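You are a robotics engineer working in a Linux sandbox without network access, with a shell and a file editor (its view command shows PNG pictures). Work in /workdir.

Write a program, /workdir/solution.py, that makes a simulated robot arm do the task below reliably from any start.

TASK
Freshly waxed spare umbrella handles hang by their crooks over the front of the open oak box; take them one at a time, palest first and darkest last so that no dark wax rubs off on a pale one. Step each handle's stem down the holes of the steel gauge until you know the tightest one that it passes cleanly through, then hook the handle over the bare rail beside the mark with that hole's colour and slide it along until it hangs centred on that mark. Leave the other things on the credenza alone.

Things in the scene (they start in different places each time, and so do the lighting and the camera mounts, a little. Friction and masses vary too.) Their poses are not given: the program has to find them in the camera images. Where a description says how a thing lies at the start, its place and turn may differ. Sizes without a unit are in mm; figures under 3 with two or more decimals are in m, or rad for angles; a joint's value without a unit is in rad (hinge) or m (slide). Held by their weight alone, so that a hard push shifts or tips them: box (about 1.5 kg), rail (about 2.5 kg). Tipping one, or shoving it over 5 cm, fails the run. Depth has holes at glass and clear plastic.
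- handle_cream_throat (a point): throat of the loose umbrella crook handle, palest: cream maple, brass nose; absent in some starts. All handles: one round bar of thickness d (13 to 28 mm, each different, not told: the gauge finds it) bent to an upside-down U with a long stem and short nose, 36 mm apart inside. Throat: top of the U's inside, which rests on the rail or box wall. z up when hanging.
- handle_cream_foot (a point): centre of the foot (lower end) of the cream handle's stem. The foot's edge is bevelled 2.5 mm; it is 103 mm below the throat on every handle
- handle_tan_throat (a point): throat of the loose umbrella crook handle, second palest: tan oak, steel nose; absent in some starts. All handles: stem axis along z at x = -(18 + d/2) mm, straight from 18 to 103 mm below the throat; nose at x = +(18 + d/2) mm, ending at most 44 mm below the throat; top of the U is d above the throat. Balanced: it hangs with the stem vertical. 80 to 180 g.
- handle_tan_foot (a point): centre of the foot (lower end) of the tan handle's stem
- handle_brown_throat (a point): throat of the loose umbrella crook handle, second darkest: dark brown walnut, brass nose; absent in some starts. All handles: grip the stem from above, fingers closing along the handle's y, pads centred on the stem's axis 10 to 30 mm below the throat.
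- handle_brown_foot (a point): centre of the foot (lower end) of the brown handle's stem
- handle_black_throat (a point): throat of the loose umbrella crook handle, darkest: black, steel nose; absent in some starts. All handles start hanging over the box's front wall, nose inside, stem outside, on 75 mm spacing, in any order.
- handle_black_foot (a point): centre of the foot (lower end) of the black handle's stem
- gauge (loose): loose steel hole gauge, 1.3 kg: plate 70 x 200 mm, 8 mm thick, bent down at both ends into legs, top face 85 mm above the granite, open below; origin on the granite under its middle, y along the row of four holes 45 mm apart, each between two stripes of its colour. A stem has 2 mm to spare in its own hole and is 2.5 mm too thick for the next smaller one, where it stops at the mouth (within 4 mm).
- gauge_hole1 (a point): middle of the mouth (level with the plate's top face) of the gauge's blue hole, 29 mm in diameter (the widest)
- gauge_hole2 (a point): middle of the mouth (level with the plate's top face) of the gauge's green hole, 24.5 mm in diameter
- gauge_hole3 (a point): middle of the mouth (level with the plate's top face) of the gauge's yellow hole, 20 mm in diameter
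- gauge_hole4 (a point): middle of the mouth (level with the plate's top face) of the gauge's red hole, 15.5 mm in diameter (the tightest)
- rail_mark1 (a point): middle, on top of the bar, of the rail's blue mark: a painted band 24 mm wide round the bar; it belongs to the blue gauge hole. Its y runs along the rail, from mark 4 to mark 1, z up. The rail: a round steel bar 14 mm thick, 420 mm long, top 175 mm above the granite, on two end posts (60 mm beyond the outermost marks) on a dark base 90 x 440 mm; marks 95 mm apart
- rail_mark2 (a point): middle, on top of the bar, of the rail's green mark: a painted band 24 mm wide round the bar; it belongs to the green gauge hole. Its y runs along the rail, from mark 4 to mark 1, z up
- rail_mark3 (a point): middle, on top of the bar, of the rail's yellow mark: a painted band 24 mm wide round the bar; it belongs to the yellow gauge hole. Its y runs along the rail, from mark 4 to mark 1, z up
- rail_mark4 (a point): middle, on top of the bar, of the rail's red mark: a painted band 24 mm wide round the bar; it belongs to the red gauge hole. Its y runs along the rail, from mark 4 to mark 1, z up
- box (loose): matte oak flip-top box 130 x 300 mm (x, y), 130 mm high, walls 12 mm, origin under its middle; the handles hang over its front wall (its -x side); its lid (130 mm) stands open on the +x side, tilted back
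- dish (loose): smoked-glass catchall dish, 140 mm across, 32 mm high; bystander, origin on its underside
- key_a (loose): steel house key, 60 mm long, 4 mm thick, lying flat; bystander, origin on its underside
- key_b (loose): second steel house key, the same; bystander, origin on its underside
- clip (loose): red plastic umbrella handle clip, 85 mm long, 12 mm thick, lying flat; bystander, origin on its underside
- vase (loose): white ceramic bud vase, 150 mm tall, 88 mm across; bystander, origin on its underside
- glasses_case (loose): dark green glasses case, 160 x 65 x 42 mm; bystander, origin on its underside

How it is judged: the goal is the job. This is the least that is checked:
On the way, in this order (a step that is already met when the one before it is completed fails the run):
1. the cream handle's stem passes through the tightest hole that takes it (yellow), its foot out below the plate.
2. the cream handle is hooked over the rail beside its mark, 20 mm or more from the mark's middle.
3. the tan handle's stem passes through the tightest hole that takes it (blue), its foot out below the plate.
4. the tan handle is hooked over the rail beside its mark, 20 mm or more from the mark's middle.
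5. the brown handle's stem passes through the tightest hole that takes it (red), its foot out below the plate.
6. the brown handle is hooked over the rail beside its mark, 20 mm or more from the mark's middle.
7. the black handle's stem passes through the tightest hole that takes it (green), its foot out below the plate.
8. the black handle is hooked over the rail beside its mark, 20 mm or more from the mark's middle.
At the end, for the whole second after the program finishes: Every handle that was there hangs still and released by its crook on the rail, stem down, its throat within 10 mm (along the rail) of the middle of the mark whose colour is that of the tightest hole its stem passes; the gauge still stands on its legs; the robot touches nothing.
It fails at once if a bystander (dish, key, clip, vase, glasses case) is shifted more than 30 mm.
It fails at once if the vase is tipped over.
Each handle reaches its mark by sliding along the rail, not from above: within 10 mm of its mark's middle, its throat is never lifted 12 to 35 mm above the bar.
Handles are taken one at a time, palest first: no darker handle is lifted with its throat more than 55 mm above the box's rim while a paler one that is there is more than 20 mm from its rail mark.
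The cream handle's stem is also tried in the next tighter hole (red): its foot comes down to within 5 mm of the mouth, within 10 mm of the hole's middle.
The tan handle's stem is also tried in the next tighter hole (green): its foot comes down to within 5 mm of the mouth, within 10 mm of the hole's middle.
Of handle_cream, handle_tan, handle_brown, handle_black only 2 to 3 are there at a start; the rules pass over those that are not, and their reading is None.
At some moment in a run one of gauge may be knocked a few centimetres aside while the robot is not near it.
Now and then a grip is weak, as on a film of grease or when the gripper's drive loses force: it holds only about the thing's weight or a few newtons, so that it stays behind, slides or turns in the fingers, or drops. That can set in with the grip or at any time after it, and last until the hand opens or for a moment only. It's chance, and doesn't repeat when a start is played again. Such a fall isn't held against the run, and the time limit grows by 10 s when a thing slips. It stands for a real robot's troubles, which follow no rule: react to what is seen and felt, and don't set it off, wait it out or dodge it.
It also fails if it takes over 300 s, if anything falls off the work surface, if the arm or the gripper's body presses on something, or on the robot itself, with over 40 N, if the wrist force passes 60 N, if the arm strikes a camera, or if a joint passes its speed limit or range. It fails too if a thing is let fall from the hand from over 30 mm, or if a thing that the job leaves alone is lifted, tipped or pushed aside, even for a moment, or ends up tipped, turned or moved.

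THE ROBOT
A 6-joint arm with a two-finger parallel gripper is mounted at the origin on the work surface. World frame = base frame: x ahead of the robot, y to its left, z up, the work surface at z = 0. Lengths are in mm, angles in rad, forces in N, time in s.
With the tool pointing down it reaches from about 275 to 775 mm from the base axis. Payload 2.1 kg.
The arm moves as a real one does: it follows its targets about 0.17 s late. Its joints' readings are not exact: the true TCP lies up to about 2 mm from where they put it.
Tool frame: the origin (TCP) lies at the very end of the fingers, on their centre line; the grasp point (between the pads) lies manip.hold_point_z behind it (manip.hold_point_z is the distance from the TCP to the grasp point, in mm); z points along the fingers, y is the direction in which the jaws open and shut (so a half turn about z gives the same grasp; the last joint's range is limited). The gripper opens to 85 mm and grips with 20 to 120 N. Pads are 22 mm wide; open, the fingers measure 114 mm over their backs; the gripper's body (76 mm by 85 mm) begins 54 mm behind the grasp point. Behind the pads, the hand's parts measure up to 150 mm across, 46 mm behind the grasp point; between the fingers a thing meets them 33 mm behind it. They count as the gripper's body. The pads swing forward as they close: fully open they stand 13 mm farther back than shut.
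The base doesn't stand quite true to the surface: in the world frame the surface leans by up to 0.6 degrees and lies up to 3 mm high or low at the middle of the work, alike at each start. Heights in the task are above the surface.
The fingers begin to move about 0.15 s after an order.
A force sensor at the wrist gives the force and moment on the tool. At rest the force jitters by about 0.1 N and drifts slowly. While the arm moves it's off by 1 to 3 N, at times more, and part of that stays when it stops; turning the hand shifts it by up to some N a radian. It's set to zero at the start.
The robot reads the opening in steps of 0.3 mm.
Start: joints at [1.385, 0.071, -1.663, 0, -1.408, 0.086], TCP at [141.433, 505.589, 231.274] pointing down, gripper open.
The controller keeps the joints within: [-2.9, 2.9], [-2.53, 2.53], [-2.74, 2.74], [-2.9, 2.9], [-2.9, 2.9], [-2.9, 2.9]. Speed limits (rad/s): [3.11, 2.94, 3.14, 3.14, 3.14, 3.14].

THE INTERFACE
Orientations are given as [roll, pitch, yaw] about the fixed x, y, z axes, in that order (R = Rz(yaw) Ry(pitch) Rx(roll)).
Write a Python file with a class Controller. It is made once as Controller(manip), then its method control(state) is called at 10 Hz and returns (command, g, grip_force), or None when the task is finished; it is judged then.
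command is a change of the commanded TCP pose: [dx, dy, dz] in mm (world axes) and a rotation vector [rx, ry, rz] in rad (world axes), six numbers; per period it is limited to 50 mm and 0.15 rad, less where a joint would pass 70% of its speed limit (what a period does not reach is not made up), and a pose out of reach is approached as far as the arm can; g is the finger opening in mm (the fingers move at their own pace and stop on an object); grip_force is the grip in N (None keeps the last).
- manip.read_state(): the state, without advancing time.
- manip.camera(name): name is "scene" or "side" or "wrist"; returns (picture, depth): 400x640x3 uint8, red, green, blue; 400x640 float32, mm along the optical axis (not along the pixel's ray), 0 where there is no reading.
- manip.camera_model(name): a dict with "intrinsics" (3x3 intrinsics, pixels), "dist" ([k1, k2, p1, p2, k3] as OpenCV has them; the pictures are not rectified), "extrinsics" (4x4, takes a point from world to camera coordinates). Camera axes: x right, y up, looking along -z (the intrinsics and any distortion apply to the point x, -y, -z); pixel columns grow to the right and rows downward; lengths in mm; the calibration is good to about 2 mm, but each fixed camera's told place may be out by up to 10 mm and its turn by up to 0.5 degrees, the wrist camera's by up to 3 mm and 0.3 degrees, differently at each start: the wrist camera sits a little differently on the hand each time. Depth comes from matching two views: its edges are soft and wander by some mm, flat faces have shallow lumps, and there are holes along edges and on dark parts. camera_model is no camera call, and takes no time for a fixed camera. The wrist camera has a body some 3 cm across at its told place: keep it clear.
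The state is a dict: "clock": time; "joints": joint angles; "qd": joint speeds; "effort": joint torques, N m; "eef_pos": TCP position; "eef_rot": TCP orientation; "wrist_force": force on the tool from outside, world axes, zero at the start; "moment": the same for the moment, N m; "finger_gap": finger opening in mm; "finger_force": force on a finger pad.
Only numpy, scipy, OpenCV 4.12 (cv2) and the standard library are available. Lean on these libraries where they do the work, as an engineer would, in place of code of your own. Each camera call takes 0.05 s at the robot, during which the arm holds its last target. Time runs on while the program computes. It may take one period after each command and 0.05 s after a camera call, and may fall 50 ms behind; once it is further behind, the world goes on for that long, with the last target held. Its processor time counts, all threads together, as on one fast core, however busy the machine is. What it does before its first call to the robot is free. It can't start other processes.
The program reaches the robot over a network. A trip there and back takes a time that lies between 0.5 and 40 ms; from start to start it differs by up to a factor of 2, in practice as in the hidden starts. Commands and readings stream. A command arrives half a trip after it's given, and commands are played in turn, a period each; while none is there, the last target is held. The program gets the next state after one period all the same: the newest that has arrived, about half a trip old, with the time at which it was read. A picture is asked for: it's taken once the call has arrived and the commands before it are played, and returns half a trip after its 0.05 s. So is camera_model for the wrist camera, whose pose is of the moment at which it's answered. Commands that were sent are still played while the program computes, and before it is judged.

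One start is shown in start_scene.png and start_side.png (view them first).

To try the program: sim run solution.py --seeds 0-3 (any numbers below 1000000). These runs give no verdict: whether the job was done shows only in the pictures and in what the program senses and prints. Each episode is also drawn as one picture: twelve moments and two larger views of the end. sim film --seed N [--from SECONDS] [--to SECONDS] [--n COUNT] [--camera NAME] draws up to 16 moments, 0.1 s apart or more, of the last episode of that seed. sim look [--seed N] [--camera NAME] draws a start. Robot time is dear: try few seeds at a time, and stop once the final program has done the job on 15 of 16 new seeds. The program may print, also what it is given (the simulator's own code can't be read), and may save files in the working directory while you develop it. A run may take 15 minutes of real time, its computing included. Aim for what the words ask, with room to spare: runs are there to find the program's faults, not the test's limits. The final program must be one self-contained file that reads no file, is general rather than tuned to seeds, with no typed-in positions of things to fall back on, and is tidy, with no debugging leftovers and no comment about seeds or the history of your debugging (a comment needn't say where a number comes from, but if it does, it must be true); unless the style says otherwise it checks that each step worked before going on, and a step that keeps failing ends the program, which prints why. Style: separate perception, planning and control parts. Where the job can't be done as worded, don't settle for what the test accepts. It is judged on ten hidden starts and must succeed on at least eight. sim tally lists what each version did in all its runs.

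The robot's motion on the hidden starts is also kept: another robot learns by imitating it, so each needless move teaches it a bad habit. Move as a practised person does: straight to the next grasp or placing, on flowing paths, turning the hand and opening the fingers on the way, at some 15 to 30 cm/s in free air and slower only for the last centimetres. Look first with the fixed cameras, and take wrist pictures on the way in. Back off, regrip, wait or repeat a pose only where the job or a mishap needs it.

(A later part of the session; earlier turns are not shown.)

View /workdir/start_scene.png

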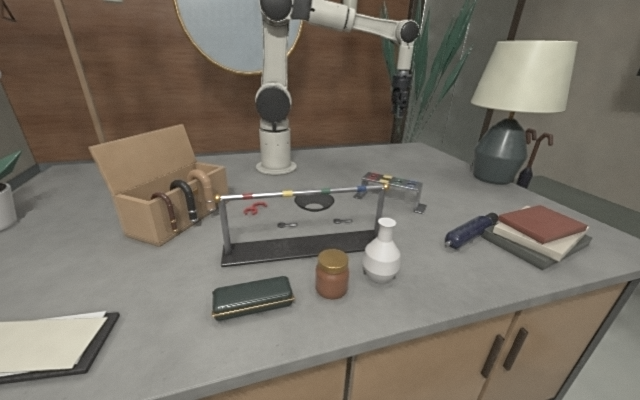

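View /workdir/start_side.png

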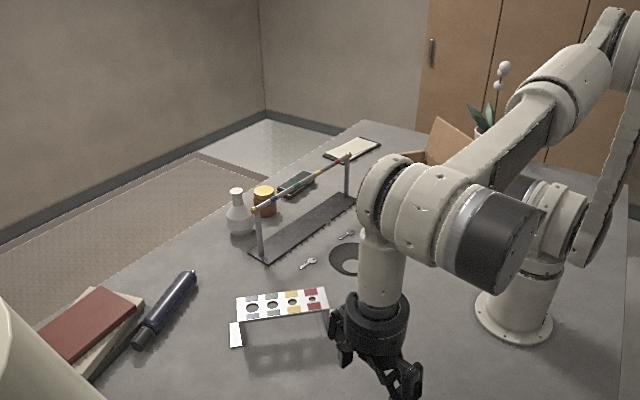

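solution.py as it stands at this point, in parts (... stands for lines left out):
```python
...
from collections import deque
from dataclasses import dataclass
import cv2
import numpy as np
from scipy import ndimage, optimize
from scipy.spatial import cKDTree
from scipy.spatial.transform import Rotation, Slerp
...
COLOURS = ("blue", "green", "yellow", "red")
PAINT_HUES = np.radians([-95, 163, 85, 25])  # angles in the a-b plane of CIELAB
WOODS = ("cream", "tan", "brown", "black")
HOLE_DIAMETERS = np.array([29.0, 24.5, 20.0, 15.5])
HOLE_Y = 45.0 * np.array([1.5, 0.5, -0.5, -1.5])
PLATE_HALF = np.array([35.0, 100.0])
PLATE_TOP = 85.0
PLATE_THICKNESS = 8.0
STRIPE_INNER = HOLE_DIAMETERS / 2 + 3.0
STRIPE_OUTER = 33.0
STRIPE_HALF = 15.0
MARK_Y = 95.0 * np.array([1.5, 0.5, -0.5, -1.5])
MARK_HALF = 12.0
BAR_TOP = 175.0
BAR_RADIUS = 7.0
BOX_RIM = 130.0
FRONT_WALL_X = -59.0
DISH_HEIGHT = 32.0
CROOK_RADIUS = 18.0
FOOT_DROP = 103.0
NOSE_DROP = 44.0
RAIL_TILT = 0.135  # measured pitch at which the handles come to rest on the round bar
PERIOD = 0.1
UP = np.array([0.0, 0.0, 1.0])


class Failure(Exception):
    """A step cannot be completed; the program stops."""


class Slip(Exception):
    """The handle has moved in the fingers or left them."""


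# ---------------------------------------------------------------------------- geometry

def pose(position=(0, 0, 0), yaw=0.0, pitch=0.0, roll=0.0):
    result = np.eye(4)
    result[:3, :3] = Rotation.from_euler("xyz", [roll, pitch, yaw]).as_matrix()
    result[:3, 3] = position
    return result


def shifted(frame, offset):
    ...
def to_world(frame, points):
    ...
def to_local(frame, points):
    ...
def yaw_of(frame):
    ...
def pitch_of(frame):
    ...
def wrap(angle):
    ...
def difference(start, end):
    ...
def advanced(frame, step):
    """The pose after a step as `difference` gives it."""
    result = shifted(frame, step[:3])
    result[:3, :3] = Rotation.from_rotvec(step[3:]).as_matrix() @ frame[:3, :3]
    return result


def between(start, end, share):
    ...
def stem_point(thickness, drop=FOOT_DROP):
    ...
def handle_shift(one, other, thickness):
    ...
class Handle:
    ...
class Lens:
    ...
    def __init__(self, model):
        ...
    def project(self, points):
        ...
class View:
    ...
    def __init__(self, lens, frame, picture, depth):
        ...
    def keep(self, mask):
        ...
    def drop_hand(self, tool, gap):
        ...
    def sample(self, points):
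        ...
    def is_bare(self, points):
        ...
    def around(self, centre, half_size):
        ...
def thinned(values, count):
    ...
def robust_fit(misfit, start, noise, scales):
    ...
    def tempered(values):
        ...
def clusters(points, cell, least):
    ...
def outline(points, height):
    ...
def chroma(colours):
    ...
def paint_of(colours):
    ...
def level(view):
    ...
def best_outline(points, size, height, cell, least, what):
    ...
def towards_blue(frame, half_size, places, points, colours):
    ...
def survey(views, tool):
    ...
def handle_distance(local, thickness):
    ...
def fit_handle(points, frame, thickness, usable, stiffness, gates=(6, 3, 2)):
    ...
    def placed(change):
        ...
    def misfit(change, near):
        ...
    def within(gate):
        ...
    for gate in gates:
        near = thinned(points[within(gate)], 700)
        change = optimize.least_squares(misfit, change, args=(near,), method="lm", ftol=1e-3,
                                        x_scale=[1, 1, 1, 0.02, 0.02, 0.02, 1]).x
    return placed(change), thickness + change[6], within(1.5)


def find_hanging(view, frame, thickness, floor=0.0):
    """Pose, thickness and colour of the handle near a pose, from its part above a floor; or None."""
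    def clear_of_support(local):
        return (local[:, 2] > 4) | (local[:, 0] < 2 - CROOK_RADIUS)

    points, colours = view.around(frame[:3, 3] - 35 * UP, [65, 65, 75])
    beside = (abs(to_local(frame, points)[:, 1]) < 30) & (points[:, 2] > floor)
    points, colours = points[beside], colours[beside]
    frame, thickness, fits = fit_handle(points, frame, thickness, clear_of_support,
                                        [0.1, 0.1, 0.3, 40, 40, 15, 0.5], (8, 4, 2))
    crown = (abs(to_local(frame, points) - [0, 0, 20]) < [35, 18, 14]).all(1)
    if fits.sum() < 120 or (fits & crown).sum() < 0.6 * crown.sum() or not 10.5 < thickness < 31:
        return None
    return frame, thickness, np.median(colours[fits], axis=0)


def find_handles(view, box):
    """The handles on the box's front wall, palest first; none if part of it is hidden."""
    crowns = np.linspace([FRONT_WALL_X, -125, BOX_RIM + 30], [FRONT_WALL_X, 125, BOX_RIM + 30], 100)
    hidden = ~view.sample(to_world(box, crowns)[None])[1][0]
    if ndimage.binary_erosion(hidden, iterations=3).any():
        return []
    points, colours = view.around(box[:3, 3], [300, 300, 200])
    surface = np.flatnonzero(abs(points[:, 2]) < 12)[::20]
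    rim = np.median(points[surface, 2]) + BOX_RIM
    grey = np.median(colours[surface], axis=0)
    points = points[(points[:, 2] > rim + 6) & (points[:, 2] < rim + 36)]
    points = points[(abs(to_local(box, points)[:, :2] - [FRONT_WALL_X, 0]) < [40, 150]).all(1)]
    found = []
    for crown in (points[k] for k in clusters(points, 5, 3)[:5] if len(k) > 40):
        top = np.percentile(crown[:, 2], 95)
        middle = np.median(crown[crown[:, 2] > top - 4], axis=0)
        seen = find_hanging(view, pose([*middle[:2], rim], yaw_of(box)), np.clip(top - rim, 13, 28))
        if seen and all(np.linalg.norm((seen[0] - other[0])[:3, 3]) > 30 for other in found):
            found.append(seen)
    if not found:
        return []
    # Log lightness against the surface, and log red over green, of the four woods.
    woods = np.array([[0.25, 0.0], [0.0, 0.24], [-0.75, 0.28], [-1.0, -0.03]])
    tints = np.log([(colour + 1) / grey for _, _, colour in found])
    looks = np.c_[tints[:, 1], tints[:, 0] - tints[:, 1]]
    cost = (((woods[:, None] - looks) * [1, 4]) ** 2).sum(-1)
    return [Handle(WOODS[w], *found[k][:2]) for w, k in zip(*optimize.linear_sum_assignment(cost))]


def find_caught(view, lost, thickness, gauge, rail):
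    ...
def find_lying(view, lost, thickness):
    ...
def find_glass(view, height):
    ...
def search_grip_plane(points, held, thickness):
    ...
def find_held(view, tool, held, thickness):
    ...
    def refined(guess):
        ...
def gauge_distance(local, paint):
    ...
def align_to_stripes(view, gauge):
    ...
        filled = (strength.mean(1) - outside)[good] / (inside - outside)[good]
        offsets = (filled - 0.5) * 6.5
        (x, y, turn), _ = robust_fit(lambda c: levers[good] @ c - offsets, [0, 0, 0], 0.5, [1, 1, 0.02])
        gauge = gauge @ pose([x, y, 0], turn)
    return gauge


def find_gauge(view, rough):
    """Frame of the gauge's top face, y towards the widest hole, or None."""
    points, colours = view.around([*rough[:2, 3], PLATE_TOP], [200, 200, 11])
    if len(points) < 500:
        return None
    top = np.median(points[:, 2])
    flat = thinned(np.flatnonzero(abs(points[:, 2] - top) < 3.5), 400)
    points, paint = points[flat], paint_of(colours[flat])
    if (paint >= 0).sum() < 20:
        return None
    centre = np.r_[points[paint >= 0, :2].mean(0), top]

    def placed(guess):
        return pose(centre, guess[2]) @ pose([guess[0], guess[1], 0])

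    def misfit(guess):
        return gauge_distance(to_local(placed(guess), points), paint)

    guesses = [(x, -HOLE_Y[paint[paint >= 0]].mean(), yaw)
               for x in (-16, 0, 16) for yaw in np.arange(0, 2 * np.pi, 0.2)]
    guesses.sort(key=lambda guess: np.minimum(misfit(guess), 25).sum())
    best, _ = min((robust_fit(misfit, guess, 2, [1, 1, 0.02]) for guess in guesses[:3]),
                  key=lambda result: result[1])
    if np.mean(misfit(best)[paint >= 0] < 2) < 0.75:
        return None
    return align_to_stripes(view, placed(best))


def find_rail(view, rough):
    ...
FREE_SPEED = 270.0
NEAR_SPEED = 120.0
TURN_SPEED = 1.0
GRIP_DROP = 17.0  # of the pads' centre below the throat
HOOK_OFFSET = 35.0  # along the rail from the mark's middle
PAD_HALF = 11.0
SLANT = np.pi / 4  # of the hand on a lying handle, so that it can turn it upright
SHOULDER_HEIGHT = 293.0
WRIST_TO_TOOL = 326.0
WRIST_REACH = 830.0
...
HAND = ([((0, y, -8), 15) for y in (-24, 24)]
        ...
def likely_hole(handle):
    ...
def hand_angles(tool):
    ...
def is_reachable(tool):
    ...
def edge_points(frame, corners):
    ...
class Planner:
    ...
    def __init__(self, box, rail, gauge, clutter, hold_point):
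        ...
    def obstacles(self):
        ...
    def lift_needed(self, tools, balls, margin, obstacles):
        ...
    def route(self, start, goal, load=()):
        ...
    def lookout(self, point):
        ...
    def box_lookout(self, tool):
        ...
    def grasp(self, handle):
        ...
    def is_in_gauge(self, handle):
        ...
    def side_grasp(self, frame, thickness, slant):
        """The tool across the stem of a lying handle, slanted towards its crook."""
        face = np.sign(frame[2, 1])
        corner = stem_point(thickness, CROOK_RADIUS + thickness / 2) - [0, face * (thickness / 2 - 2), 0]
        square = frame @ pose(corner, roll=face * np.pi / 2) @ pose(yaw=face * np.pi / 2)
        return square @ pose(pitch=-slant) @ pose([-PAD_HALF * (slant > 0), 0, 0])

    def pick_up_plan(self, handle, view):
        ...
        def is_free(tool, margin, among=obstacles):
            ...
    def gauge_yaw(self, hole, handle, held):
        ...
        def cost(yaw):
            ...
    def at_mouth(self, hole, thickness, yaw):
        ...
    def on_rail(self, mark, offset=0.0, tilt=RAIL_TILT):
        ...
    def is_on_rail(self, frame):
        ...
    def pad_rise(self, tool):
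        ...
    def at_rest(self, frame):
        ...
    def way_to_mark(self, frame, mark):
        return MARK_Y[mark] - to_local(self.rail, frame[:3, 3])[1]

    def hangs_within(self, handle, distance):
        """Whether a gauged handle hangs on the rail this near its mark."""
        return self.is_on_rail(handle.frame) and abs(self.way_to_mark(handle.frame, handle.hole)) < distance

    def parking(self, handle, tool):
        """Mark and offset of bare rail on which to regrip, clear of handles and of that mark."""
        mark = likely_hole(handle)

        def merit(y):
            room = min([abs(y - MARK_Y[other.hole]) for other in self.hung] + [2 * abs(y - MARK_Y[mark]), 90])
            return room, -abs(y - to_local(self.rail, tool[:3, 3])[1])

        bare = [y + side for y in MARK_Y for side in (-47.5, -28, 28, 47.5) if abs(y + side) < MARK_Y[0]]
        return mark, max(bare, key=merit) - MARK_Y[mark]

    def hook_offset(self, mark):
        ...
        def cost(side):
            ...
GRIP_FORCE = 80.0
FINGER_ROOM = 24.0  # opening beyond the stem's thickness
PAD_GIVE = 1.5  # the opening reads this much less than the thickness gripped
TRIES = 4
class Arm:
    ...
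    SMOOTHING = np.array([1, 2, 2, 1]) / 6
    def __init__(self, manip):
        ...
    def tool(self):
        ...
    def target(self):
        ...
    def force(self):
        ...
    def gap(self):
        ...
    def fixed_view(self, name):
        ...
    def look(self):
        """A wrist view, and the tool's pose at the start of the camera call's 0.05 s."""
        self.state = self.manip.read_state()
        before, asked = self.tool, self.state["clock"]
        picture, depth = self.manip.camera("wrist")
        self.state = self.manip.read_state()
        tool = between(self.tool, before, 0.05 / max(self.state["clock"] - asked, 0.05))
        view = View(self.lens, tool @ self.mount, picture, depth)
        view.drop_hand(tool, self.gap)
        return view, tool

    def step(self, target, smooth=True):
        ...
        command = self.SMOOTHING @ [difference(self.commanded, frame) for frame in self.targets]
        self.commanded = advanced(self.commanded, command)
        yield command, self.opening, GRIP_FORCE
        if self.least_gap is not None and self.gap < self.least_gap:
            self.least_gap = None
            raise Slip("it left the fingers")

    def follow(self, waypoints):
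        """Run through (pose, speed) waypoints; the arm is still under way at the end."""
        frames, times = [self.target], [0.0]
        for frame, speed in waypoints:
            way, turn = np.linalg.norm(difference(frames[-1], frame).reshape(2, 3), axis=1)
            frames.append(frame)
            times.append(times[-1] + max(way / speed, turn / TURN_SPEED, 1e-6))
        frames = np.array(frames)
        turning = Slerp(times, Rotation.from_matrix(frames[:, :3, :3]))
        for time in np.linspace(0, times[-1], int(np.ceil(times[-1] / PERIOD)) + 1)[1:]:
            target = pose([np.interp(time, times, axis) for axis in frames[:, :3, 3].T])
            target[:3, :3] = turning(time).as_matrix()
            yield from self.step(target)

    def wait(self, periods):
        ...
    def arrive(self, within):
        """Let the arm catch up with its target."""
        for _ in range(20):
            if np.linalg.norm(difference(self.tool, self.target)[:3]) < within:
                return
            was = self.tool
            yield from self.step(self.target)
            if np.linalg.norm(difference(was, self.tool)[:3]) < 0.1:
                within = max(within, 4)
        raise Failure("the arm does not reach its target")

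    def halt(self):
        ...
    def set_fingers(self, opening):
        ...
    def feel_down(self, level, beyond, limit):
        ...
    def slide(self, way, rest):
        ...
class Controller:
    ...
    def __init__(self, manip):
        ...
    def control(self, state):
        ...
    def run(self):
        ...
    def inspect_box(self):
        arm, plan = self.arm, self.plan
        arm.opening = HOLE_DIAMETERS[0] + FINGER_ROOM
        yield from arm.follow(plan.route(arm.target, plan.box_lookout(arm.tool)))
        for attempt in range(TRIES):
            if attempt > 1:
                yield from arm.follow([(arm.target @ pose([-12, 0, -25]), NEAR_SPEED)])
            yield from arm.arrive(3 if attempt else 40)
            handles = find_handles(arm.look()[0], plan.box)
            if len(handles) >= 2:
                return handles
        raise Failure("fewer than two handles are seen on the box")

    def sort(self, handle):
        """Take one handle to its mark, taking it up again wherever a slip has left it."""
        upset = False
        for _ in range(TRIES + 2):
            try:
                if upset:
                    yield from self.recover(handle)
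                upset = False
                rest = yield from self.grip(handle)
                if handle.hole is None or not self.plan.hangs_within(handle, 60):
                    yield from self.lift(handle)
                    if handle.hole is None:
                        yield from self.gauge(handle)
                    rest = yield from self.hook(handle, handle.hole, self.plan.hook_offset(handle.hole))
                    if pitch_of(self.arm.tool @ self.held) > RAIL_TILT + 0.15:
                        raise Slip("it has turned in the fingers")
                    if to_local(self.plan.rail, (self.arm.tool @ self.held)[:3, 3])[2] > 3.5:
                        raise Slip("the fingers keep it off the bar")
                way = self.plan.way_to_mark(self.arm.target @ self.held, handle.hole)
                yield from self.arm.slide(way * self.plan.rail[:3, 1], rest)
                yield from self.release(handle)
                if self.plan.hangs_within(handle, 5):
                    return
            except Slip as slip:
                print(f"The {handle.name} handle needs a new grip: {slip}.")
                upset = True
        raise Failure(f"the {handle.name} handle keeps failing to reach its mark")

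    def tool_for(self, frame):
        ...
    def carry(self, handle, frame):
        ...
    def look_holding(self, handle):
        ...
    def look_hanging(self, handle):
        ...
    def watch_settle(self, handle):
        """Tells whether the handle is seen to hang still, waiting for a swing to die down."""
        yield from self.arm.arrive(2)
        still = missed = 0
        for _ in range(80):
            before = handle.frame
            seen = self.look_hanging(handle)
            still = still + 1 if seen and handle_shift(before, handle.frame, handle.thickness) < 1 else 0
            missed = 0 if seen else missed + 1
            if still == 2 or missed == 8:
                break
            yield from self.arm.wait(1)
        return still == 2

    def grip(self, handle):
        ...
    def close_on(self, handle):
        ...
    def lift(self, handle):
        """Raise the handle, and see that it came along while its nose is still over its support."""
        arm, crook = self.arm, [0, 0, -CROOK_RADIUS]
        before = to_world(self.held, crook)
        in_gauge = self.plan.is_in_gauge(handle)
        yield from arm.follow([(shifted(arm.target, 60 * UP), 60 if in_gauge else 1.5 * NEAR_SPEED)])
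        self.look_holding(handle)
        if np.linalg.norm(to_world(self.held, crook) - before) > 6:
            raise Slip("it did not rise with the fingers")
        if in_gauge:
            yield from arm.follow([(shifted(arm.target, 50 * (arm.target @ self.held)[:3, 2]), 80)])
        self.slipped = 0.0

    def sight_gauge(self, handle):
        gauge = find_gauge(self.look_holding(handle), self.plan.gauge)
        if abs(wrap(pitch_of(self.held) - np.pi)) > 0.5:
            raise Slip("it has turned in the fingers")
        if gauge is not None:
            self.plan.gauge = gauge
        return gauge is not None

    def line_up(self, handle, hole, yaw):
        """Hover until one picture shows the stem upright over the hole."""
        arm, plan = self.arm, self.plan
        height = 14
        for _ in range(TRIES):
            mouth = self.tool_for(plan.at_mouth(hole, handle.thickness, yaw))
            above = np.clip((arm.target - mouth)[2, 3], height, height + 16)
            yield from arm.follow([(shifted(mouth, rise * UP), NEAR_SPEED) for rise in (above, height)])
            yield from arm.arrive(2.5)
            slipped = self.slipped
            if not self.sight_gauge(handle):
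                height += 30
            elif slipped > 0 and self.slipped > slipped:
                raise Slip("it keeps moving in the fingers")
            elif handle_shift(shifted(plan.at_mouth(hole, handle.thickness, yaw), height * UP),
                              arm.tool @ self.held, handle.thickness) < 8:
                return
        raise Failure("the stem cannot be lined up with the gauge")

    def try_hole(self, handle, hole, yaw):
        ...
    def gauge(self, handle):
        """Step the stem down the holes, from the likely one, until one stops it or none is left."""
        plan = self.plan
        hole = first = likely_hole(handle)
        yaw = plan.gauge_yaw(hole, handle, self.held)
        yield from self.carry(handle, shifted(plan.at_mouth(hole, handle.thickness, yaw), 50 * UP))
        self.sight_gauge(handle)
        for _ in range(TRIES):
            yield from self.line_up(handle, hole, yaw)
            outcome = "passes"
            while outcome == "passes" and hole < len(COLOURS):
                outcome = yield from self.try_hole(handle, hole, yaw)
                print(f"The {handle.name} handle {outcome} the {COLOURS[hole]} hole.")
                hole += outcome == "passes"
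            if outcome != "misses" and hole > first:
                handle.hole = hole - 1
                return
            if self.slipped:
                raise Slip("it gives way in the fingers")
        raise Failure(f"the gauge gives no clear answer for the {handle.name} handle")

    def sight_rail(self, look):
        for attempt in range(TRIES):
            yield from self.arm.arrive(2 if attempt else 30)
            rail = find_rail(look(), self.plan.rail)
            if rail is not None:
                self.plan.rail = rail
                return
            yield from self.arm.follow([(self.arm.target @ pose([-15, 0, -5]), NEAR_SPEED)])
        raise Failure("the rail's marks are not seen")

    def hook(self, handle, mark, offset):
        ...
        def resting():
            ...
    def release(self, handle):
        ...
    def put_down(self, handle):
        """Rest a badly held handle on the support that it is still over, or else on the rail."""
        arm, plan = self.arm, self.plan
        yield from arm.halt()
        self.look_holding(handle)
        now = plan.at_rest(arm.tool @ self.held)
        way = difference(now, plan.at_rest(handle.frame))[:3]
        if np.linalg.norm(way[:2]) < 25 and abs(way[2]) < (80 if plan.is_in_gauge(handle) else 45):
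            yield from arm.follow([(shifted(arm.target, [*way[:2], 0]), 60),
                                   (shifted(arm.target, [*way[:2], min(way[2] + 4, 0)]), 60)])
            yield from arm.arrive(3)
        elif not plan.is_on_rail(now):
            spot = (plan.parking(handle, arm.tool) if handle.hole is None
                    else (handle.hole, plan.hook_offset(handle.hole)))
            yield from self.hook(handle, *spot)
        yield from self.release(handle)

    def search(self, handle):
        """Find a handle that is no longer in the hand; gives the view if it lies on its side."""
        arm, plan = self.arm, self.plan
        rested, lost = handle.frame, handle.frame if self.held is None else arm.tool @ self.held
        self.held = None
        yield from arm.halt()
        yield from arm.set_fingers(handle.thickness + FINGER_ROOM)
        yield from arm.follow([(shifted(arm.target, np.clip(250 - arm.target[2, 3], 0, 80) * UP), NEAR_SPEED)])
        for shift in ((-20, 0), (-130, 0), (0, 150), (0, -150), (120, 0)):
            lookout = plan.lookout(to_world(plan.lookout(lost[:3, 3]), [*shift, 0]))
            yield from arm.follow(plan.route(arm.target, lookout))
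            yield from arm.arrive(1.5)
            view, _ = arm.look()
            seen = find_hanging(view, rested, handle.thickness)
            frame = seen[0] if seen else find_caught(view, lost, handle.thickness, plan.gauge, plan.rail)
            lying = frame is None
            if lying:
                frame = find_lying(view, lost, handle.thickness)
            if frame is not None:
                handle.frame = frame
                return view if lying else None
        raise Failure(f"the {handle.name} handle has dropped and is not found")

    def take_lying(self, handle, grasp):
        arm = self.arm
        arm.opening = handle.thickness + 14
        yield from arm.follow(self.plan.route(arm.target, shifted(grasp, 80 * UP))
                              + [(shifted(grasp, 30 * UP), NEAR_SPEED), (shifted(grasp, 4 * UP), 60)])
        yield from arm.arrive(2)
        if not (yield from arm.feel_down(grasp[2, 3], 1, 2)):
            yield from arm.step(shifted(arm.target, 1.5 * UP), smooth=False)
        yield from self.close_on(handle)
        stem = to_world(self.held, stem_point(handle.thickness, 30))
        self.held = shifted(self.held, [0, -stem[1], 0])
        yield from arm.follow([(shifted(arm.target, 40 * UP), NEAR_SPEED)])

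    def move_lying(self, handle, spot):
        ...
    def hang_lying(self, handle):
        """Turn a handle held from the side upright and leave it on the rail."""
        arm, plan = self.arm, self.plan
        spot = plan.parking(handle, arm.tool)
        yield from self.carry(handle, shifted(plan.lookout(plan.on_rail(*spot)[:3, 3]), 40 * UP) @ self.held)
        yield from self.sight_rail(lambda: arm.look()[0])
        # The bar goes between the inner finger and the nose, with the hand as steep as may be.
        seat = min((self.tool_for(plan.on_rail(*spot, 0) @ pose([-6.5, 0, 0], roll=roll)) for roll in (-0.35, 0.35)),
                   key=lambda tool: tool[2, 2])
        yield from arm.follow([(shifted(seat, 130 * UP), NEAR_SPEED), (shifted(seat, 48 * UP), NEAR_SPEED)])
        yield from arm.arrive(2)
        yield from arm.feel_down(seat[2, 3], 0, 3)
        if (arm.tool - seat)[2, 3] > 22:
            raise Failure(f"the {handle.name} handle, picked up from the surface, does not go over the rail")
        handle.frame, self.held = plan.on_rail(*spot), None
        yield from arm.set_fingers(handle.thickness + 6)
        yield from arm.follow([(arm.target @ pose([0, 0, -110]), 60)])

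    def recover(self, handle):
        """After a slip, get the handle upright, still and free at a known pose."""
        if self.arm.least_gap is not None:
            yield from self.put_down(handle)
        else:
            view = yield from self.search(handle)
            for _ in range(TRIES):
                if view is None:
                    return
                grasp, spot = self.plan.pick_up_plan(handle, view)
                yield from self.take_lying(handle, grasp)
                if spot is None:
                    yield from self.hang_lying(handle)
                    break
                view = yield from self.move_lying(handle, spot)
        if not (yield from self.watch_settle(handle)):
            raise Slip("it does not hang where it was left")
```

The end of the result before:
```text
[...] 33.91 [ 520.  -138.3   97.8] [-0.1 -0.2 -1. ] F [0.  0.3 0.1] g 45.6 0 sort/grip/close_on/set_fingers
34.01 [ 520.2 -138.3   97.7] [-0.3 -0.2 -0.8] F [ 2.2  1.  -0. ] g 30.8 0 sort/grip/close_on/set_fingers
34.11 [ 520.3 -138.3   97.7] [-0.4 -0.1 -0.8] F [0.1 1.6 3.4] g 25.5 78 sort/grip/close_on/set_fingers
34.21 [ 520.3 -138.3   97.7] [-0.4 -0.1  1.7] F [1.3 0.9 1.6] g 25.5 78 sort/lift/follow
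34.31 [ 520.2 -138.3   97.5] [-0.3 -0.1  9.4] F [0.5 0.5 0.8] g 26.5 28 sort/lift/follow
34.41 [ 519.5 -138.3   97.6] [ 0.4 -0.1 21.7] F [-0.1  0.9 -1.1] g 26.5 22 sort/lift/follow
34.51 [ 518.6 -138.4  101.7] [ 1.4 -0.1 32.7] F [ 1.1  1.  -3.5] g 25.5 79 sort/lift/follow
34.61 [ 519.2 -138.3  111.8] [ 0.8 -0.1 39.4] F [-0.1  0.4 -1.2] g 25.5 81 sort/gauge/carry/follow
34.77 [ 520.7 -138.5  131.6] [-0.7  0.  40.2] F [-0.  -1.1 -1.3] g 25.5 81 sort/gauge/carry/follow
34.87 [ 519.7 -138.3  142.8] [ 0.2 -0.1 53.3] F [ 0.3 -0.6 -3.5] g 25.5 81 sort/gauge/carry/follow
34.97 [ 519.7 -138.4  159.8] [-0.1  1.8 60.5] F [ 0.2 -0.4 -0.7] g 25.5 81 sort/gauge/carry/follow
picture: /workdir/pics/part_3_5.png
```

```bash
cd /workdir; cat > t7.py <<'E'
exec(open('h.py').read())
num=lambda t:np.array(t.split('ms ')[1].strip('(').split(']')[0].strip('[').split(),float)
for s in sys.argv[1:]:
    L=load(s);T=np.array([l[0]['clock'] for l in L['log']]);P=np.array([l[0]['eef_pos'] for l in L['log']])
    G=[c for c in L['calls'] if c[0]=='find_gauge' and not c[3].endswith('None')];out=[]
    for a,b in zip(G[::2],G[1::2]):
        t=L['pics'][a[1]][4];i=np.searchsorted(T,t)-1;v=(P[i]-P[i-1])[:2]/(T[i]-T[i-1]);e=(num(a[3])-num(b[3]))[:2]
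        out.append('%d/%d'%(1000*e@v/(v@v),1000*(t-T[i])))
    print(s,out,'rail',[num(c[3])[:2].tolist() for c in L['calls'] if c[0]=='find_rail'],'grasp err',[(num(c[3])[:3]-c[2][1][:3,3]).round(1).tolist() for p,c in zip(L['calls'],L['calls'][1:]) if c[0]=='find_held' and p[0]=='find_hanging'])
E
python3 t7.py 1 5 6 7 8 9 10 11 12
```

```text
1 ['7/66', '-48/66'] rail [[624.5, 111.4]] grasp err [[-0.7, -2.0, 0.8], [-1.7, -2.2, -0.2], [-1.2, -2.2, 4.5]]
5 ['0/58', '-1/58'] rail [[684.5, -47.2], [683.4, -46.5]] grasp err [[-1.1, 0.4, 0.9], [0.0, 0.5, 0.5]]
6 ['2/58', '0/58', '2/58'] rail [[535.5, 44.2], [536.1, 44.0], [534.7, 44.4]] grasp err [[0.2, 1.0, 1.4], [0.2, 1.5, 0.3], [-0.4, 0.9, 0.9]]
7 ['9/66', '1/58', '0/58'] rail [[604.5, 0.8], [604.0, 1.2], [603.6, 1.7]] grasp err [[0.6, -1.0, 1.6], [-0.0, -1.0, 1.5], [0.9, -1.1, 1.1]]
8 ['13/66', '4/58'] rail [[633.5, 38.2], [631.9, 39.0]] grasp err [[-0.3, -1.2, 0.8], [-0.2, -1.2, -0.1]]
9 ['12/66', '3/58', '12/66'] rail [[659.7, 28.8], [661.5, 28.3], [661.2, 28.6]] grasp err [[-0.9, 1.0, 1.6], [-1.0, 0.8, 2.6], [-1.2, 0.9, 2.1]]
10 ['-1/58', '0/58', '9/66'] rail [[631.3, -61.5], [633.2, -62.8], [631.9, -61.5]] grasp err [[-0.7, -2.0, 0.4], [-0.7, -2.6, 1.2], [-1.4, -2.0, 1.1]]
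11 ['12/66', '15/66'] rail [[650.4, -73.0], [649.8, -74.0]] grasp err [[-1.0, 0.4, 0.7], [-0.6, 0.4, 1.3]]
12 ['1/58', '1/58', '9/66'] rail [[509.3, -53.9], [511.7, -54.5], [510.3, -53.8]] grasp err [[-0.3, -0.4, 0.6], [0.8, -0.2, 0.7], [-0.6, -0.5, 0.5]]
```

```bash
cd /workdir; cat edh.py - > ed6.py <<'E'
rep('''class Slip(Exception):
    """The handle has moved in the fingers or left them."""''','''class Slip(Failure):
    """The handle is not where or as it should be; a new grip may mend that."""''')
rep('''and the tool's pose at the start of the camera call's 0.05 s."""''','''and the tool's pose when it was taken, early in the camera call."""''')
rep("between(self.tool, before, 0.05 / max(self.state[\"clock\"] - asked, 0.05))","between(before, self.tool, (1 - 0.05 / max(self.state[\"clock\"] - asked, 0.05)) / 2)")
rep('''    def follow(self''','''    def guarded_step(self, target):
        """A step through what should be free air; on a bump, the arm gives way instead."""
        if np.linalg.norm(self.force) > BUMP_FORCE:
            yield from self.step(shifted(self.tool, 2 * self.force / np.linalg.norm(self.force)), smooth=False)
            yield from self.wait(4)
            raise Slip("the hand bumped into something")
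        yield from self.step(target)

    def follow(self''')
rep('''.as_matrix()
            yield from self.step(target)''','''.as_matrix()
            yield from self.guarded_step(target)''')
rep('''            was = self.tool
            yield from self.step(self.target)
            if np.linalg.norm(difference(was, self.tool)[:3]) < 0.1:
                within = max(within, 4)''','''            was = self.tool
            yield from self.guarded_step(self.target)
            if np.linalg.norm(difference(was, self.tool)[:3]) < 0.1:
                within = max(within, 4)  # friction can hold it a little short''')
rep("TRIES = 4\n","BUMP_FORCE = 22.0\nTRIES = 4\n")
rep('''            found.append(seen)
''','''            found.append(seen)
        elif not seen and len(crown) > 100 and rim + 10 < top < rim + 32:
            return []
''')
rep("none if part of it is hidden.","none if one is hidden or unclear.")
rep('''        if self.arm.least_gap is not None:
            yield from self.put_down(handle)
''','''        yield from self.arm.halt()
        if self.arm.least_gap is not None and find_held(*self.arm.look(), self.held, handle.thickness) is not None:
            yield from self.put_down(handle)
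''')
rep('''        yield from arm.halt()
        self.look_holding(handle)
''','''        self.look_holding(handle)
''')
rep('''        yield from arm.halt()
        yield from arm.set_fingers(handle.thickness + FINGER_ROOM)
''','''        if arm.least_gap is not None and arm.state["finger_force"] > GRIP_FORCE / 2:
            raise Failure(f"the {handle.name} handle is gripped in a pose that cannot be made out")
        yield from arm.set_fingers(handle.thickness + FINGER_ROOM)
''')
rep('''        for _ in range(TRIES):
            yield from self.line_up''','''        for attempt in range(TRIES):
            yield from self.line_up''')
rep('''            if self.slipped:
''','''            if self.slipped and attempt > 0:
''')
rep("not self.plan.hangs_within(handle, 60):","not self.plan.can_slide_home(handle):")
rep('''    def parking''','''    def can_slide_home(self, handle):
        """Whether a gauged handle hangs square on the rail with no other mark before its own."""
        return self.hangs_within(handle, 60) and abs(handle.frame[:3, 0] @ self.rail[:3, 1]) < 0.15

    def parking''')
rep("face * (thickness / 2 - 2), 0]","face * thickness / 4, 0]")
rep('''(shifted(grasp, 4 * UP), 60)])
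        yield from arm.arrive(2)
        if not (yield from arm.feel_down(grasp[2, 3], 1, 2)):
            yield from arm.step(shifted(arm.target, 1.5 * UP), smooth=False)''','''(shifted(grasp, 6 * UP), 60)])
        yield from arm.arrive(2)
        yield from arm.feel_down(grasp[2, 3], 0.5, 2)
        yield from arm.step(shifted(arm.tool, 1.5 * UP), smooth=False)  # the pads advance as they close''')
rep("handle.thickness) < 1 else 0","handle.thickness) < 1.6 else 0")
rep("if still == 2 or","if still == 3 or");rep("return still == 2","return still == 3")
rep('''        yield from arm.feel_down(seat[2, 3], 0, 3)
''','''        yield from arm.feel_down(seat[2, 3], 0, 3)
''')
open('solution.py','w').write(s)
E
python3 ed6.py; awk 'length>112' solution.py; sed -n '/^class Controller/,$p' solution.py
cat > t8.py <<'E'
src=open('solution.py').read().replace("    return [Handle(WOODS","    print(np.round(looks,2).tolist())\n    return [Handle(WOODS")
exec(open('h.py').read());exec(src)
for s in sys.argv[1:]:
    L=load(s)
    for n,i,a,t in L['calls']:
        if n=='find_handles':
            v=vw(L,i);v.drop_hand(v.frame@np.linalg.inv(MOUNT),53);print(s,[(h.name,round(h.thickness)) for h in find_handles(v,*a)])
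E
python3 t8.py 0 1 2 3 4 5 6 7 8 9 10 11 12
```

```text
    return np.hypot(*wrist[:2]) > 280 and np.linalg.norm(wrist) < WRIST_REACH and abs(hand_angles(tool)[0]) < 2.3
            edge_points(self.gauge, [(-35, -100, 0), (-35, 100, 0), (35, 100, 0), (35, -100, 0), (-35, -100, 0)]),
        obstacles = np.vstack([self.obstacles(), thinned(points, 3000), find_glass(view, surface + DISH_HEIGHT)])
        seat = min((self.tool_for(plan.on_rail(*spot, 0) @ pose([-6.5, 0, 0], roll=roll)) for roll in (-0.35, 0.35)),
        if self.arm.least_gap is not None and find_held(*self.arm.look(), self.held, handle.thickness) is not None:
class Controller:
    """The job, step by step; each step is checked by touch or in a wrist picture."""

    def __init__(self, manip):
        self.arm = Arm(manip)
        self.plan = None
        self.held = None  # the gripped handle's pose in the tool's frame
        self.slipped = 0.0  # how far it has moved in this grip
        self.job = self.run()

    def control(self, state):
        self.arm.state = state
        try:
            return next(self.job, None)
        except Failure as failure:
            print(f"Stopped: {failure}.")
            return None

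    def run(self):
        arm = self.arm
        views = [arm.fixed_view(name) for name in ("scene", "side")]
        self.plan = Planner(*survey(views, arm.tool), arm.manip.hold_point_z)
        handles = yield from self.inspect_box()
        for handle in handles:
            yield from self.sort(handle)
            self.plan.hung.append(handle)
            print(f"The {handle.name} handle hangs {abs(self.plan.way_to_mark(handle.frame, handle.hole)):.1f}"
                  f" mm from the middle of the {COLOURS[handle.hole]} mark.")
        if not (yield from self.watch_settle(handles[-1])):
            raise Failure("the last handle is not seen to hang still")

    def inspect_box(self):
        arm, plan = self.arm, self.plan
        arm.opening = HOLE_DIAMETERS[0] + FINGER_ROOM
        yield from arm.follow(plan.route(arm.target, plan.box_lookout(arm.tool)))
        for attempt in range(TRIES):
            if attempt > 1:
                yield from arm.follow([(arm.target @ pose([-12, 0, -25]), NEAR_SPEED)])
            yield from arm.arrive(3 if attempt else 40)
            handles = find_handles(arm.look()[0], plan.box)
            if len(handles) >= 2:
                return handles
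        raise Failure("fewer than two handles are seen on the box")

    def sort(self, handle):
        """Take one handle to its mark, taking it up again wherever a slip has left it."""
        upset = False
        for _ in range(TRIES + 2):
            try:
                if upset:
                    yield from self.recover(handle)
                upset = False
                rest = yield from self.grip(handle)
                if handle.hole is None or not self.plan.can_slide_home(handle):
                    yield from self.lift(handle)
                    if handle.hole is None:
                        yield from self.gauge(handle)
                    rest = yield from self.hook(handle, handle.hole, self.plan.hook_offset(handle.hole))
                    if pitch_of(self.arm.tool @ self.held) > RAIL_TILT + 0.15:
                        raise Slip("it has turned in the fingers")
                    if to_local(self.plan.rail, (self.arm.tool @ self.held)[:3, 3])[2] > 3.5:
                        raise Slip("the fingers keep it off the bar")
                way = self.plan.way_to_mark(self.arm.target @ self.held, handle.hole)
                yield from self.arm.slide(way * self.plan.rail[:3, 1], rest)
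                yield from self.release(handle)
                if self.plan.hangs_within(handle, 5):
                    return
            except Slip as slip:
                print(f"The {handle.name} handle needs a new grip: {slip}.")
                upset = True
        raise Failure(f"the {handle.name} handle keeps failing to reach its mark")

    def tool_for(self, frame):
        return frame @ np.linalg.inv(self.held)

    def carry(self, handle, frame):
        foot = stem_point(handle.thickness)
        load = to_world(self.held, [foot, [-foot[0], 0, -NOSE_DROP], [-foot[0], 0, 0]])
        yield from self.arm.follow(self.plan.route(self.arm.target, self.tool_for(frame), load))

    def look_holding(self, handle):
        """A wrist view, which also tells how the handle now sits in the fingers."""
        view, tool = self.arm.look()
        held = find_held(view, tool, self.held, handle.thickness)
        if held is None:
            raise Slip("it is not seen in the fingers")
        moved = handle_shift(held, self.held, handle.thickness)
        self.slipped += moved * (moved > 2)
        self.held = held
        return view

    def look_hanging(self, handle):
        """Tells whether the handle is seen about where it should hang, and notes its pose."""
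        floor = self.plan.gauge[2, 3] + 4 if self.plan.is_in_gauge(handle) else 0.0
        seen = find_hanging(self.arm.look()[0], handle.frame, handle.thickness, floor)
        if seen:
            handle.frame = seen[0]
        return bool(seen)

    def watch_settle(self, handle):
        """Tells whether the handle is seen to hang still, waiting for a swing to die down."""
        yield from self.arm.arrive(2)
        still = missed = 0
        for _ in range(80):
            before = handle.frame
            seen = self.look_hanging(handle)
            still = still + 1 if seen and handle_shift(before, handle.frame, handle.thickness) < 1.6 else 0
            missed = 0 if seen else missed + 1
            if still == 3 or missed == 8:
                break
            yield from self.arm.wait(1)
        return still == 3

    def grip(self, handle):
        """Close the fingers on a hanging handle; gives the force felt just before."""
        arm, plan = self.arm, self.plan
        arm.opening = handle.thickness + FINGER_ROOM
        grasp = plan.grasp(handle)
        if np.linalg.norm(difference(arm.target, grasp)[:2]) > 15:
            yield from arm.follow(plan.route(arm.target, shifted(grasp, 110 * UP))
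                                  + [(shifted(grasp, 78 * UP), NEAR_SPEED)])
        if not self.look_hanging(handle) and not (yield from self.watch_settle(handle)):
            raise Slip("it is not where it was seen")
        grasp = plan.grasp(handle)
        yield from arm.follow([(shifted(grasp, 60 * UP), NEAR_SPEED), (grasp, NEAR_SPEED)])
        yield from arm.arrive(8)
        rest = arm.force
        yield from self.close_on(handle)
        return rest

    def close_on(self, handle):
        arm = self.arm
        yield from arm.set_fingers(0)
        if abs(arm.gap + PAD_GIVE - handle.thickness) > 4:
            raise Slip("the fingers did not close on its stem")
        handle.thickness = arm.gap + PAD_GIVE * min(arm.state["finger_force"] / GRIP_FORCE, 1)
        self.held, self.slipped = np.linalg.inv(arm.target) @ handle.frame, 0.0
        arm.least_gap = arm.gap / 2

    def lift(self, handle):
        """Raise the handle, and see that it came along while its nose is still over its support."""
        arm, crook = self.arm, [0, 0, -CROOK_RADIUS]
        before = to_world(self.held, crook)
        in_gauge = self.plan.is_in_gauge(handle)
        yield from arm.follow([(shifted(arm.target, 60 * UP), 60 if in_gauge else 1.5 * NEAR_SPEED)])
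        self.look_holding(handle)
        if np.linalg.norm(to_world(self.held, crook) - before) > 6:
            raise Slip("it did not rise with the fingers")
        if in_gauge:
            yield from arm.follow([(shifted(arm.target, 50 * (arm.target @ self.held)[:3, 2]), 80)])
        self.slipped = 0.0

    def sight_gauge(self, handle):
        gauge = find_gauge(self.look_holding(handle), self.plan.gauge)
        if abs(wrap(pitch_of(self.held) - np.pi)) > 0.5:
            raise Slip("it has turned in the fingers")
        if gauge is not None:
            self.plan.gauge = gauge
        return gauge is not None

    def line_up(self, handle, hole, yaw):
        """Hover until one picture shows the stem upright over the hole."""
        arm, plan = self.arm, self.plan
        height = 14
        for _ in range(TRIES):
            mouth = self.tool_for(plan.at_mouth(hole, handle.thickness, yaw))
            above = np.clip((arm.target - mouth)[2, 3], height, height + 16)
            yield from arm.follow([(shifted(mouth, rise * UP), NEAR_SPEED) for rise in (above, height)])
            yield from arm.arrive(2.5)
            slipped = self.slipped
            if not self.sight_gauge(handle):
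                height += 30
            elif slipped > 0 and self.slipped > slipped:
                raise Slip("it keeps moving in the fingers")
            elif handle_shift(shifted(plan.at_mouth(hole, handle.thickness, yaw), height * UP),
                              arm.tool @ self.held, handle.thickness) < 8:
                return
        raise Failure("the stem cannot be lined up with the gauge")

    def try_hole(self, handle, hole, yaw):
        """Lower the stem into a hole and raise it again; tells whether it passes, stops or misses."""
        arm, plan = self.arm, self.plan
        mouth = self.tool_for(plan.at_mouth(hole, handle.thickness, yaw))
        yield from arm.follow([(shifted(mouth, 12 * UP), NEAR_SPEED), (shifted(mouth, 2 * UP), 50)])
        yield from arm.arrive(2.5)
        unhindered = yield from arm.feel_down(mouth[2, 3], 19, 3.5)
        self.look_holding(handle)
        foot = to_world(arm.tool @ self.held, stem_point(handle.thickness))
        x, y, z = to_local(plan.gauge, foot) - [0, HOLE_Y[hole], 0]
        yield from arm.follow([(shifted(arm.target, (20 - z + (arm.tool - arm.target)[2, 3]) * UP), 80)])
        if np.hypot(x, y) > 4:
            return "misses"
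        if unhindered and z < -PLATE_THICKNESS - 6:
            return "passes"
        return "stops at" if abs(z) < 4 else "misses"

    def gauge(self, handle):
        """Step the stem down the holes, from the likely one, until one stops it or none is left."""
        plan = self.plan
        hole = first = likely_hole(handle)
        yaw = plan.gauge_yaw(hole, handle, self.held)
        yield from self.carry(handle, shifted(plan.at_mouth(hole, handle.thickness, yaw), 50 * UP))
        self.sight_gauge(handle)
        for attempt in range(TRIES):
            yield from self.line_up(handle, hole, yaw)
            outcome = "passes"
            while outcome == "passes" and hole < len(COLOURS):
                outcome = yield from self.try_hole(handle, hole, yaw)
                print(f"The {handle.name} handle {outcome} the {COLOURS[hole]} hole.")
                hole += outcome == "passes"
            if outcome != "misses" and hole > first:
                handle.hole = hole - 1
                return
            if self.slipped and attempt > 0:
                raise Slip("it gives way in the fingers")
        raise Failure(f"the gauge gives no clear answer for the {handle.name} handle")

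    def sight_rail(self, look):
        for attempt in range(TRIES):
            yield from self.arm.arrive(2 if attempt else 30)
            rail = find_rail(look(), self.plan.rail)
            if rail is not None:
                self.plan.rail = rail
                return
            yield from self.arm.follow([(self.arm.target @ pose([-15, 0, -5]), NEAR_SPEED)])
        raise Failure("the rail's marks are not seen")

    def hook(self, handle, mark, offset):
        """Lower the crook on to the bar beside a mark; gives the force felt just before."""
        arm, plan = self.arm, self.plan

        def resting():
            in_upright_hand = wrap(pitch_of(self.held) - np.pi)
            return plan.on_rail(mark, offset, max(RAIL_TILT, in_upright_hand - 0.08))

        yield from self.carry(handle, shifted(resting(), 130 * UP))
        yield from self.sight_rail(lambda: self.look_holding(handle))
        seat = self.tool_for(resting())
        rise = plan.pad_rise(seat)
        centred = shifted(seat, max(CROOK_RADIUS - BAR_RADIUS, rise + 8) * UP)
        seat = shifted(seat, rise * UP)
        entry = shifted(centred, 48 * resting()[:3, 2])
        above = shifted(entry, max((arm.target - entry)[2, 3] - 15, 0) * UP)
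        yield from arm.follow([(above, FREE_SPEED), (entry, FREE_SPEED), (centred, NEAR_SPEED),
                               (shifted(seat, (7 if rise else 3) * UP), 60)])
        yield from arm.arrive(2.5)
        rest = arm.force
        if (yield from arm.feel_down(seat[2, 3], 3.5, 1.5)):
            self.look_holding(handle)
            raise Slip("the bar is not felt under its crook")
        return rest

    def release(self, handle):
        """Let go, rise clear and see where the handle hangs."""
        arm = self.arm
        handle.frame, self.held = self.plan.at_rest(arm.tool @ self.held), None
        yield from arm.set_fingers(handle.thickness + FINGER_ROOM)
        clear = handle.frame[2, 3] + 55 - arm.target[2, 3]
        yield from arm.follow([(shifted(arm.target, max(clear, 0) * UP), 1.5 * NEAR_SPEED)])
        if not self.look_hanging(handle) and not (yield from self.watch_settle(handle)):
            raise Slip("it does not hang where it was let go")

    def put_down(self, handle):
        """Rest a badly held handle on the support that it is still over, or else on the rail."""
        arm, plan = self.arm, self.plan
        self.look_holding(handle)
        now = plan.at_rest(arm.tool @ self.held)
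        way = difference(now, plan.at_rest(handle.frame))[:3]
        if np.linalg.norm(way[:2]) < 25 and abs(way[2]) < (80 if plan.is_in_gauge(handle) else 45):
            yield from arm.follow([(shifted(arm.target, [*way[:2], 0]), 60),
                                   (shifted(arm.target, [*way[:2], min(way[2] + 4, 0)]), 60)])
            yield from arm.arrive(3)
        elif not plan.is_on_rail(now):
            spot = (plan.parking(handle, arm.tool) if handle.hole is None
                    else (handle.hole, plan.hook_offset(handle.hole)))
            yield from self.hook(handle, *spot)
        yield from self.release(handle)

    def search(self, handle):
        """Find a handle that is no longer in the hand; gives the view if it lies on its side."""
        arm, plan = self.arm, self.plan
        rested, lost = handle.frame, handle.frame if self.held is None else arm.tool @ self.held
        self.held = None
        if arm.least_gap is not None and arm.state["finger_force"] > GRIP_FORCE / 2:
            raise Failure(f"the {handle.name} handle is gripped in a pose that cannot be made out")
        yield from arm.set_fingers(handle.thickness + FINGER_ROOM)
        yield from arm.follow([(shifted(arm.target, np.clip(250 - arm.target[2, 3], 0, 80) * UP), NEAR_SPEED)])
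        for shift in ((-20, 0), (-130, 0), (0, 150), (0, -150), (120, 0)):
            lookout = plan.lookout(to_world(plan.lookout(lost[:3, 3]), [*shift, 0]))
            yield from arm.follow(plan.route(arm.target, lookout))
            yield from arm.arrive(1.5)
            view, _ = arm.look()
            seen = find_hanging(view, rested, handle.thickness)
            frame = seen[0] if seen else find_caught(view, lost, handle.thickness, plan.gauge, plan.rail)
            lying = frame is None
            if lying:
                frame = find_lying(view, lost, handle.thickness)
            if frame is not None:
                handle.frame = frame
                return view if lying else None
        raise Failure(f"the {handle.name} handle has dropped and is not found")

    def take_lying(self, handle, grasp):
        arm = self.arm
        arm.opening = handle.thickness + 14
        yield from arm.follow(self.plan.route(arm.target, shifted(grasp, 80 * UP))
                              + [(shifted(grasp, 30 * UP), NEAR_SPEED), (shifted(grasp, 6 * UP), 60)])
        yield from arm.arrive(2)
        yield from arm.feel_down(grasp[2, 3], 0.5, 2)
        yield from arm.step(shifted(arm.tool, 1.5 * UP), smooth=False)  # the pads advance as they close
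        yield from self.close_on(handle)
        stem = to_world(self.held, stem_point(handle.thickness, 30))
        self.held = shifted(self.held, [0, -stem[1], 0])
        yield from arm.follow([(shifted(arm.target, 40 * UP), NEAR_SPEED)])

    def move_lying(self, handle, spot):
        """Lay a handle held from the side on a free spot; gives a new view of it."""
        arm = self.arm
        seat = self.tool_for(spot)
        yield from self.carry(handle, shifted(spot, 40 * UP))
        yield from arm.follow([(shifted(seat, 7 * UP), 60)])
        yield from arm.arrive(2)
        yield from arm.feel_down(seat[2, 3], 3, 2)
        handle.frame, self.held = spot, None
        yield from arm.set_fingers(handle.thickness + 14)
        return (yield from self.search(handle))

    def hang_lying(self, handle):
        """Turn a handle held from the side upright and leave it on the rail."""
        arm, plan = self.arm, self.plan
        spot = plan.parking(handle, arm.tool)
        yield from self.carry(handle, shifted(plan.lookout(plan.on_rail(*spot)[:3, 3]), 40 * UP) @ self.held)
        yield from self.sight_rail(lambda: arm.look()[0])
        # The bar goes between the inner finger and the nose, with the hand as steep as may be.
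        seat = min((self.tool_for(plan.on_rail(*spot, 0) @ pose([-6.5, 0, 0], roll=roll)) for roll in (-0.35, 0.35)),
                   key=lambda tool: tool[2, 2])
        yield from arm.follow([(shifted(seat, 130 * UP), NEAR_SPEED), (shifted(seat, 48 * UP), NEAR_SPEED)])
        yield from arm.arrive(2)
        yield from arm.feel_down(seat[2, 3], 0, 3)
        if (arm.tool - seat)[2, 3] > 22:
            raise Failure(f"the {handle.name} handle, picked up from the surface, does not go over the rail")
        handle.frame, self.held = plan.on_rail(*spot), None
        yield from arm.set_fingers(handle.thickness + 6)
        yield from arm.follow([(arm.target @ pose([0, 0, -110]), 60)])

    def recover(self, handle):
        """After a slip, get the handle upright, still and free at a known pose."""
        yield from self.arm.halt()
        if self.arm.least_gap is not None and find_held(*self.arm.look(), self.held, handle.thickness) is not None:
            yield from self.put_down(handle)
        else:
            view = yield from self.search(handle)
            for _ in range(TRIES):
                if view is None:
                    return
                grasp, spot = self.plan.pick_up_plan(handle, view)
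                yield from self.take_lying(handle, grasp)
                if spot is None:
                    yield from self.hang_lying(handle)
                    break
                view = yield from self.move_lying(handle, spot)
        if not (yield from self.watch_settle(handle)):
            raise Slip("it does not hang where it was left")
[[0.26, 0.03], [-0.67, 0.27]]
0 [('cream', 17), ('brown', 12)]
[[0.07, 0.16], [0.37, 0.03]]
1 [('cream', 18), ('tan', 26)]
[[-0.78, 0.0], [-0.78, 0.28]]
2 [('brown', 12), ('black', 22)]
[[-0.84, 0.05], [0.23, 0.05]]
3 [('cream', 17), ('black', 22)]
[[-0.09, 0.14], [-0.68, -0.0], [0.18, 0.01]]
4 [('cream', 17), ('tan', 27), ('black', 22)]
[[0.05, 0.14], [0.37, 0.01]]
5 [('cream', 17), ('tan', 26)]
[[-0.93, 0.0], [0.24, -0.0], [-0.93, 0.22]]
6 [('cream', 17), ('brown', 13), ('black', 22)]
[[-0.09, 0.16], [-0.82, 0.03], [0.01, 0.05]]
7 [('cream', 16), ('tan', 27), ('black', 23)]
8 []
[[0.03, 0.14], [0.3, 0.01]]
8 [('cream', 18), ('tan', 26)]
[[0.01, 0.17], [-0.63, 0.06], [-0.53, 0.24]]
9 [('tan', 26), ('brown', 13), ('black', 22)]
[[0.01, 0.16], [-1.07, 0.05], [-0.77, 0.27]]
10 [('tan', 27), ('brown', 12), ('black', 22)]
[[-0.87, 0.07], [-0.53, 0.23]]
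11 [('brown', 13), ('black', 21)]
[[-0.51, 0.16], [-1.16, 0.05], [-0.73, 0.25]]
12 [('tan', 26), ('brown', 12), ('black', 22)]
```

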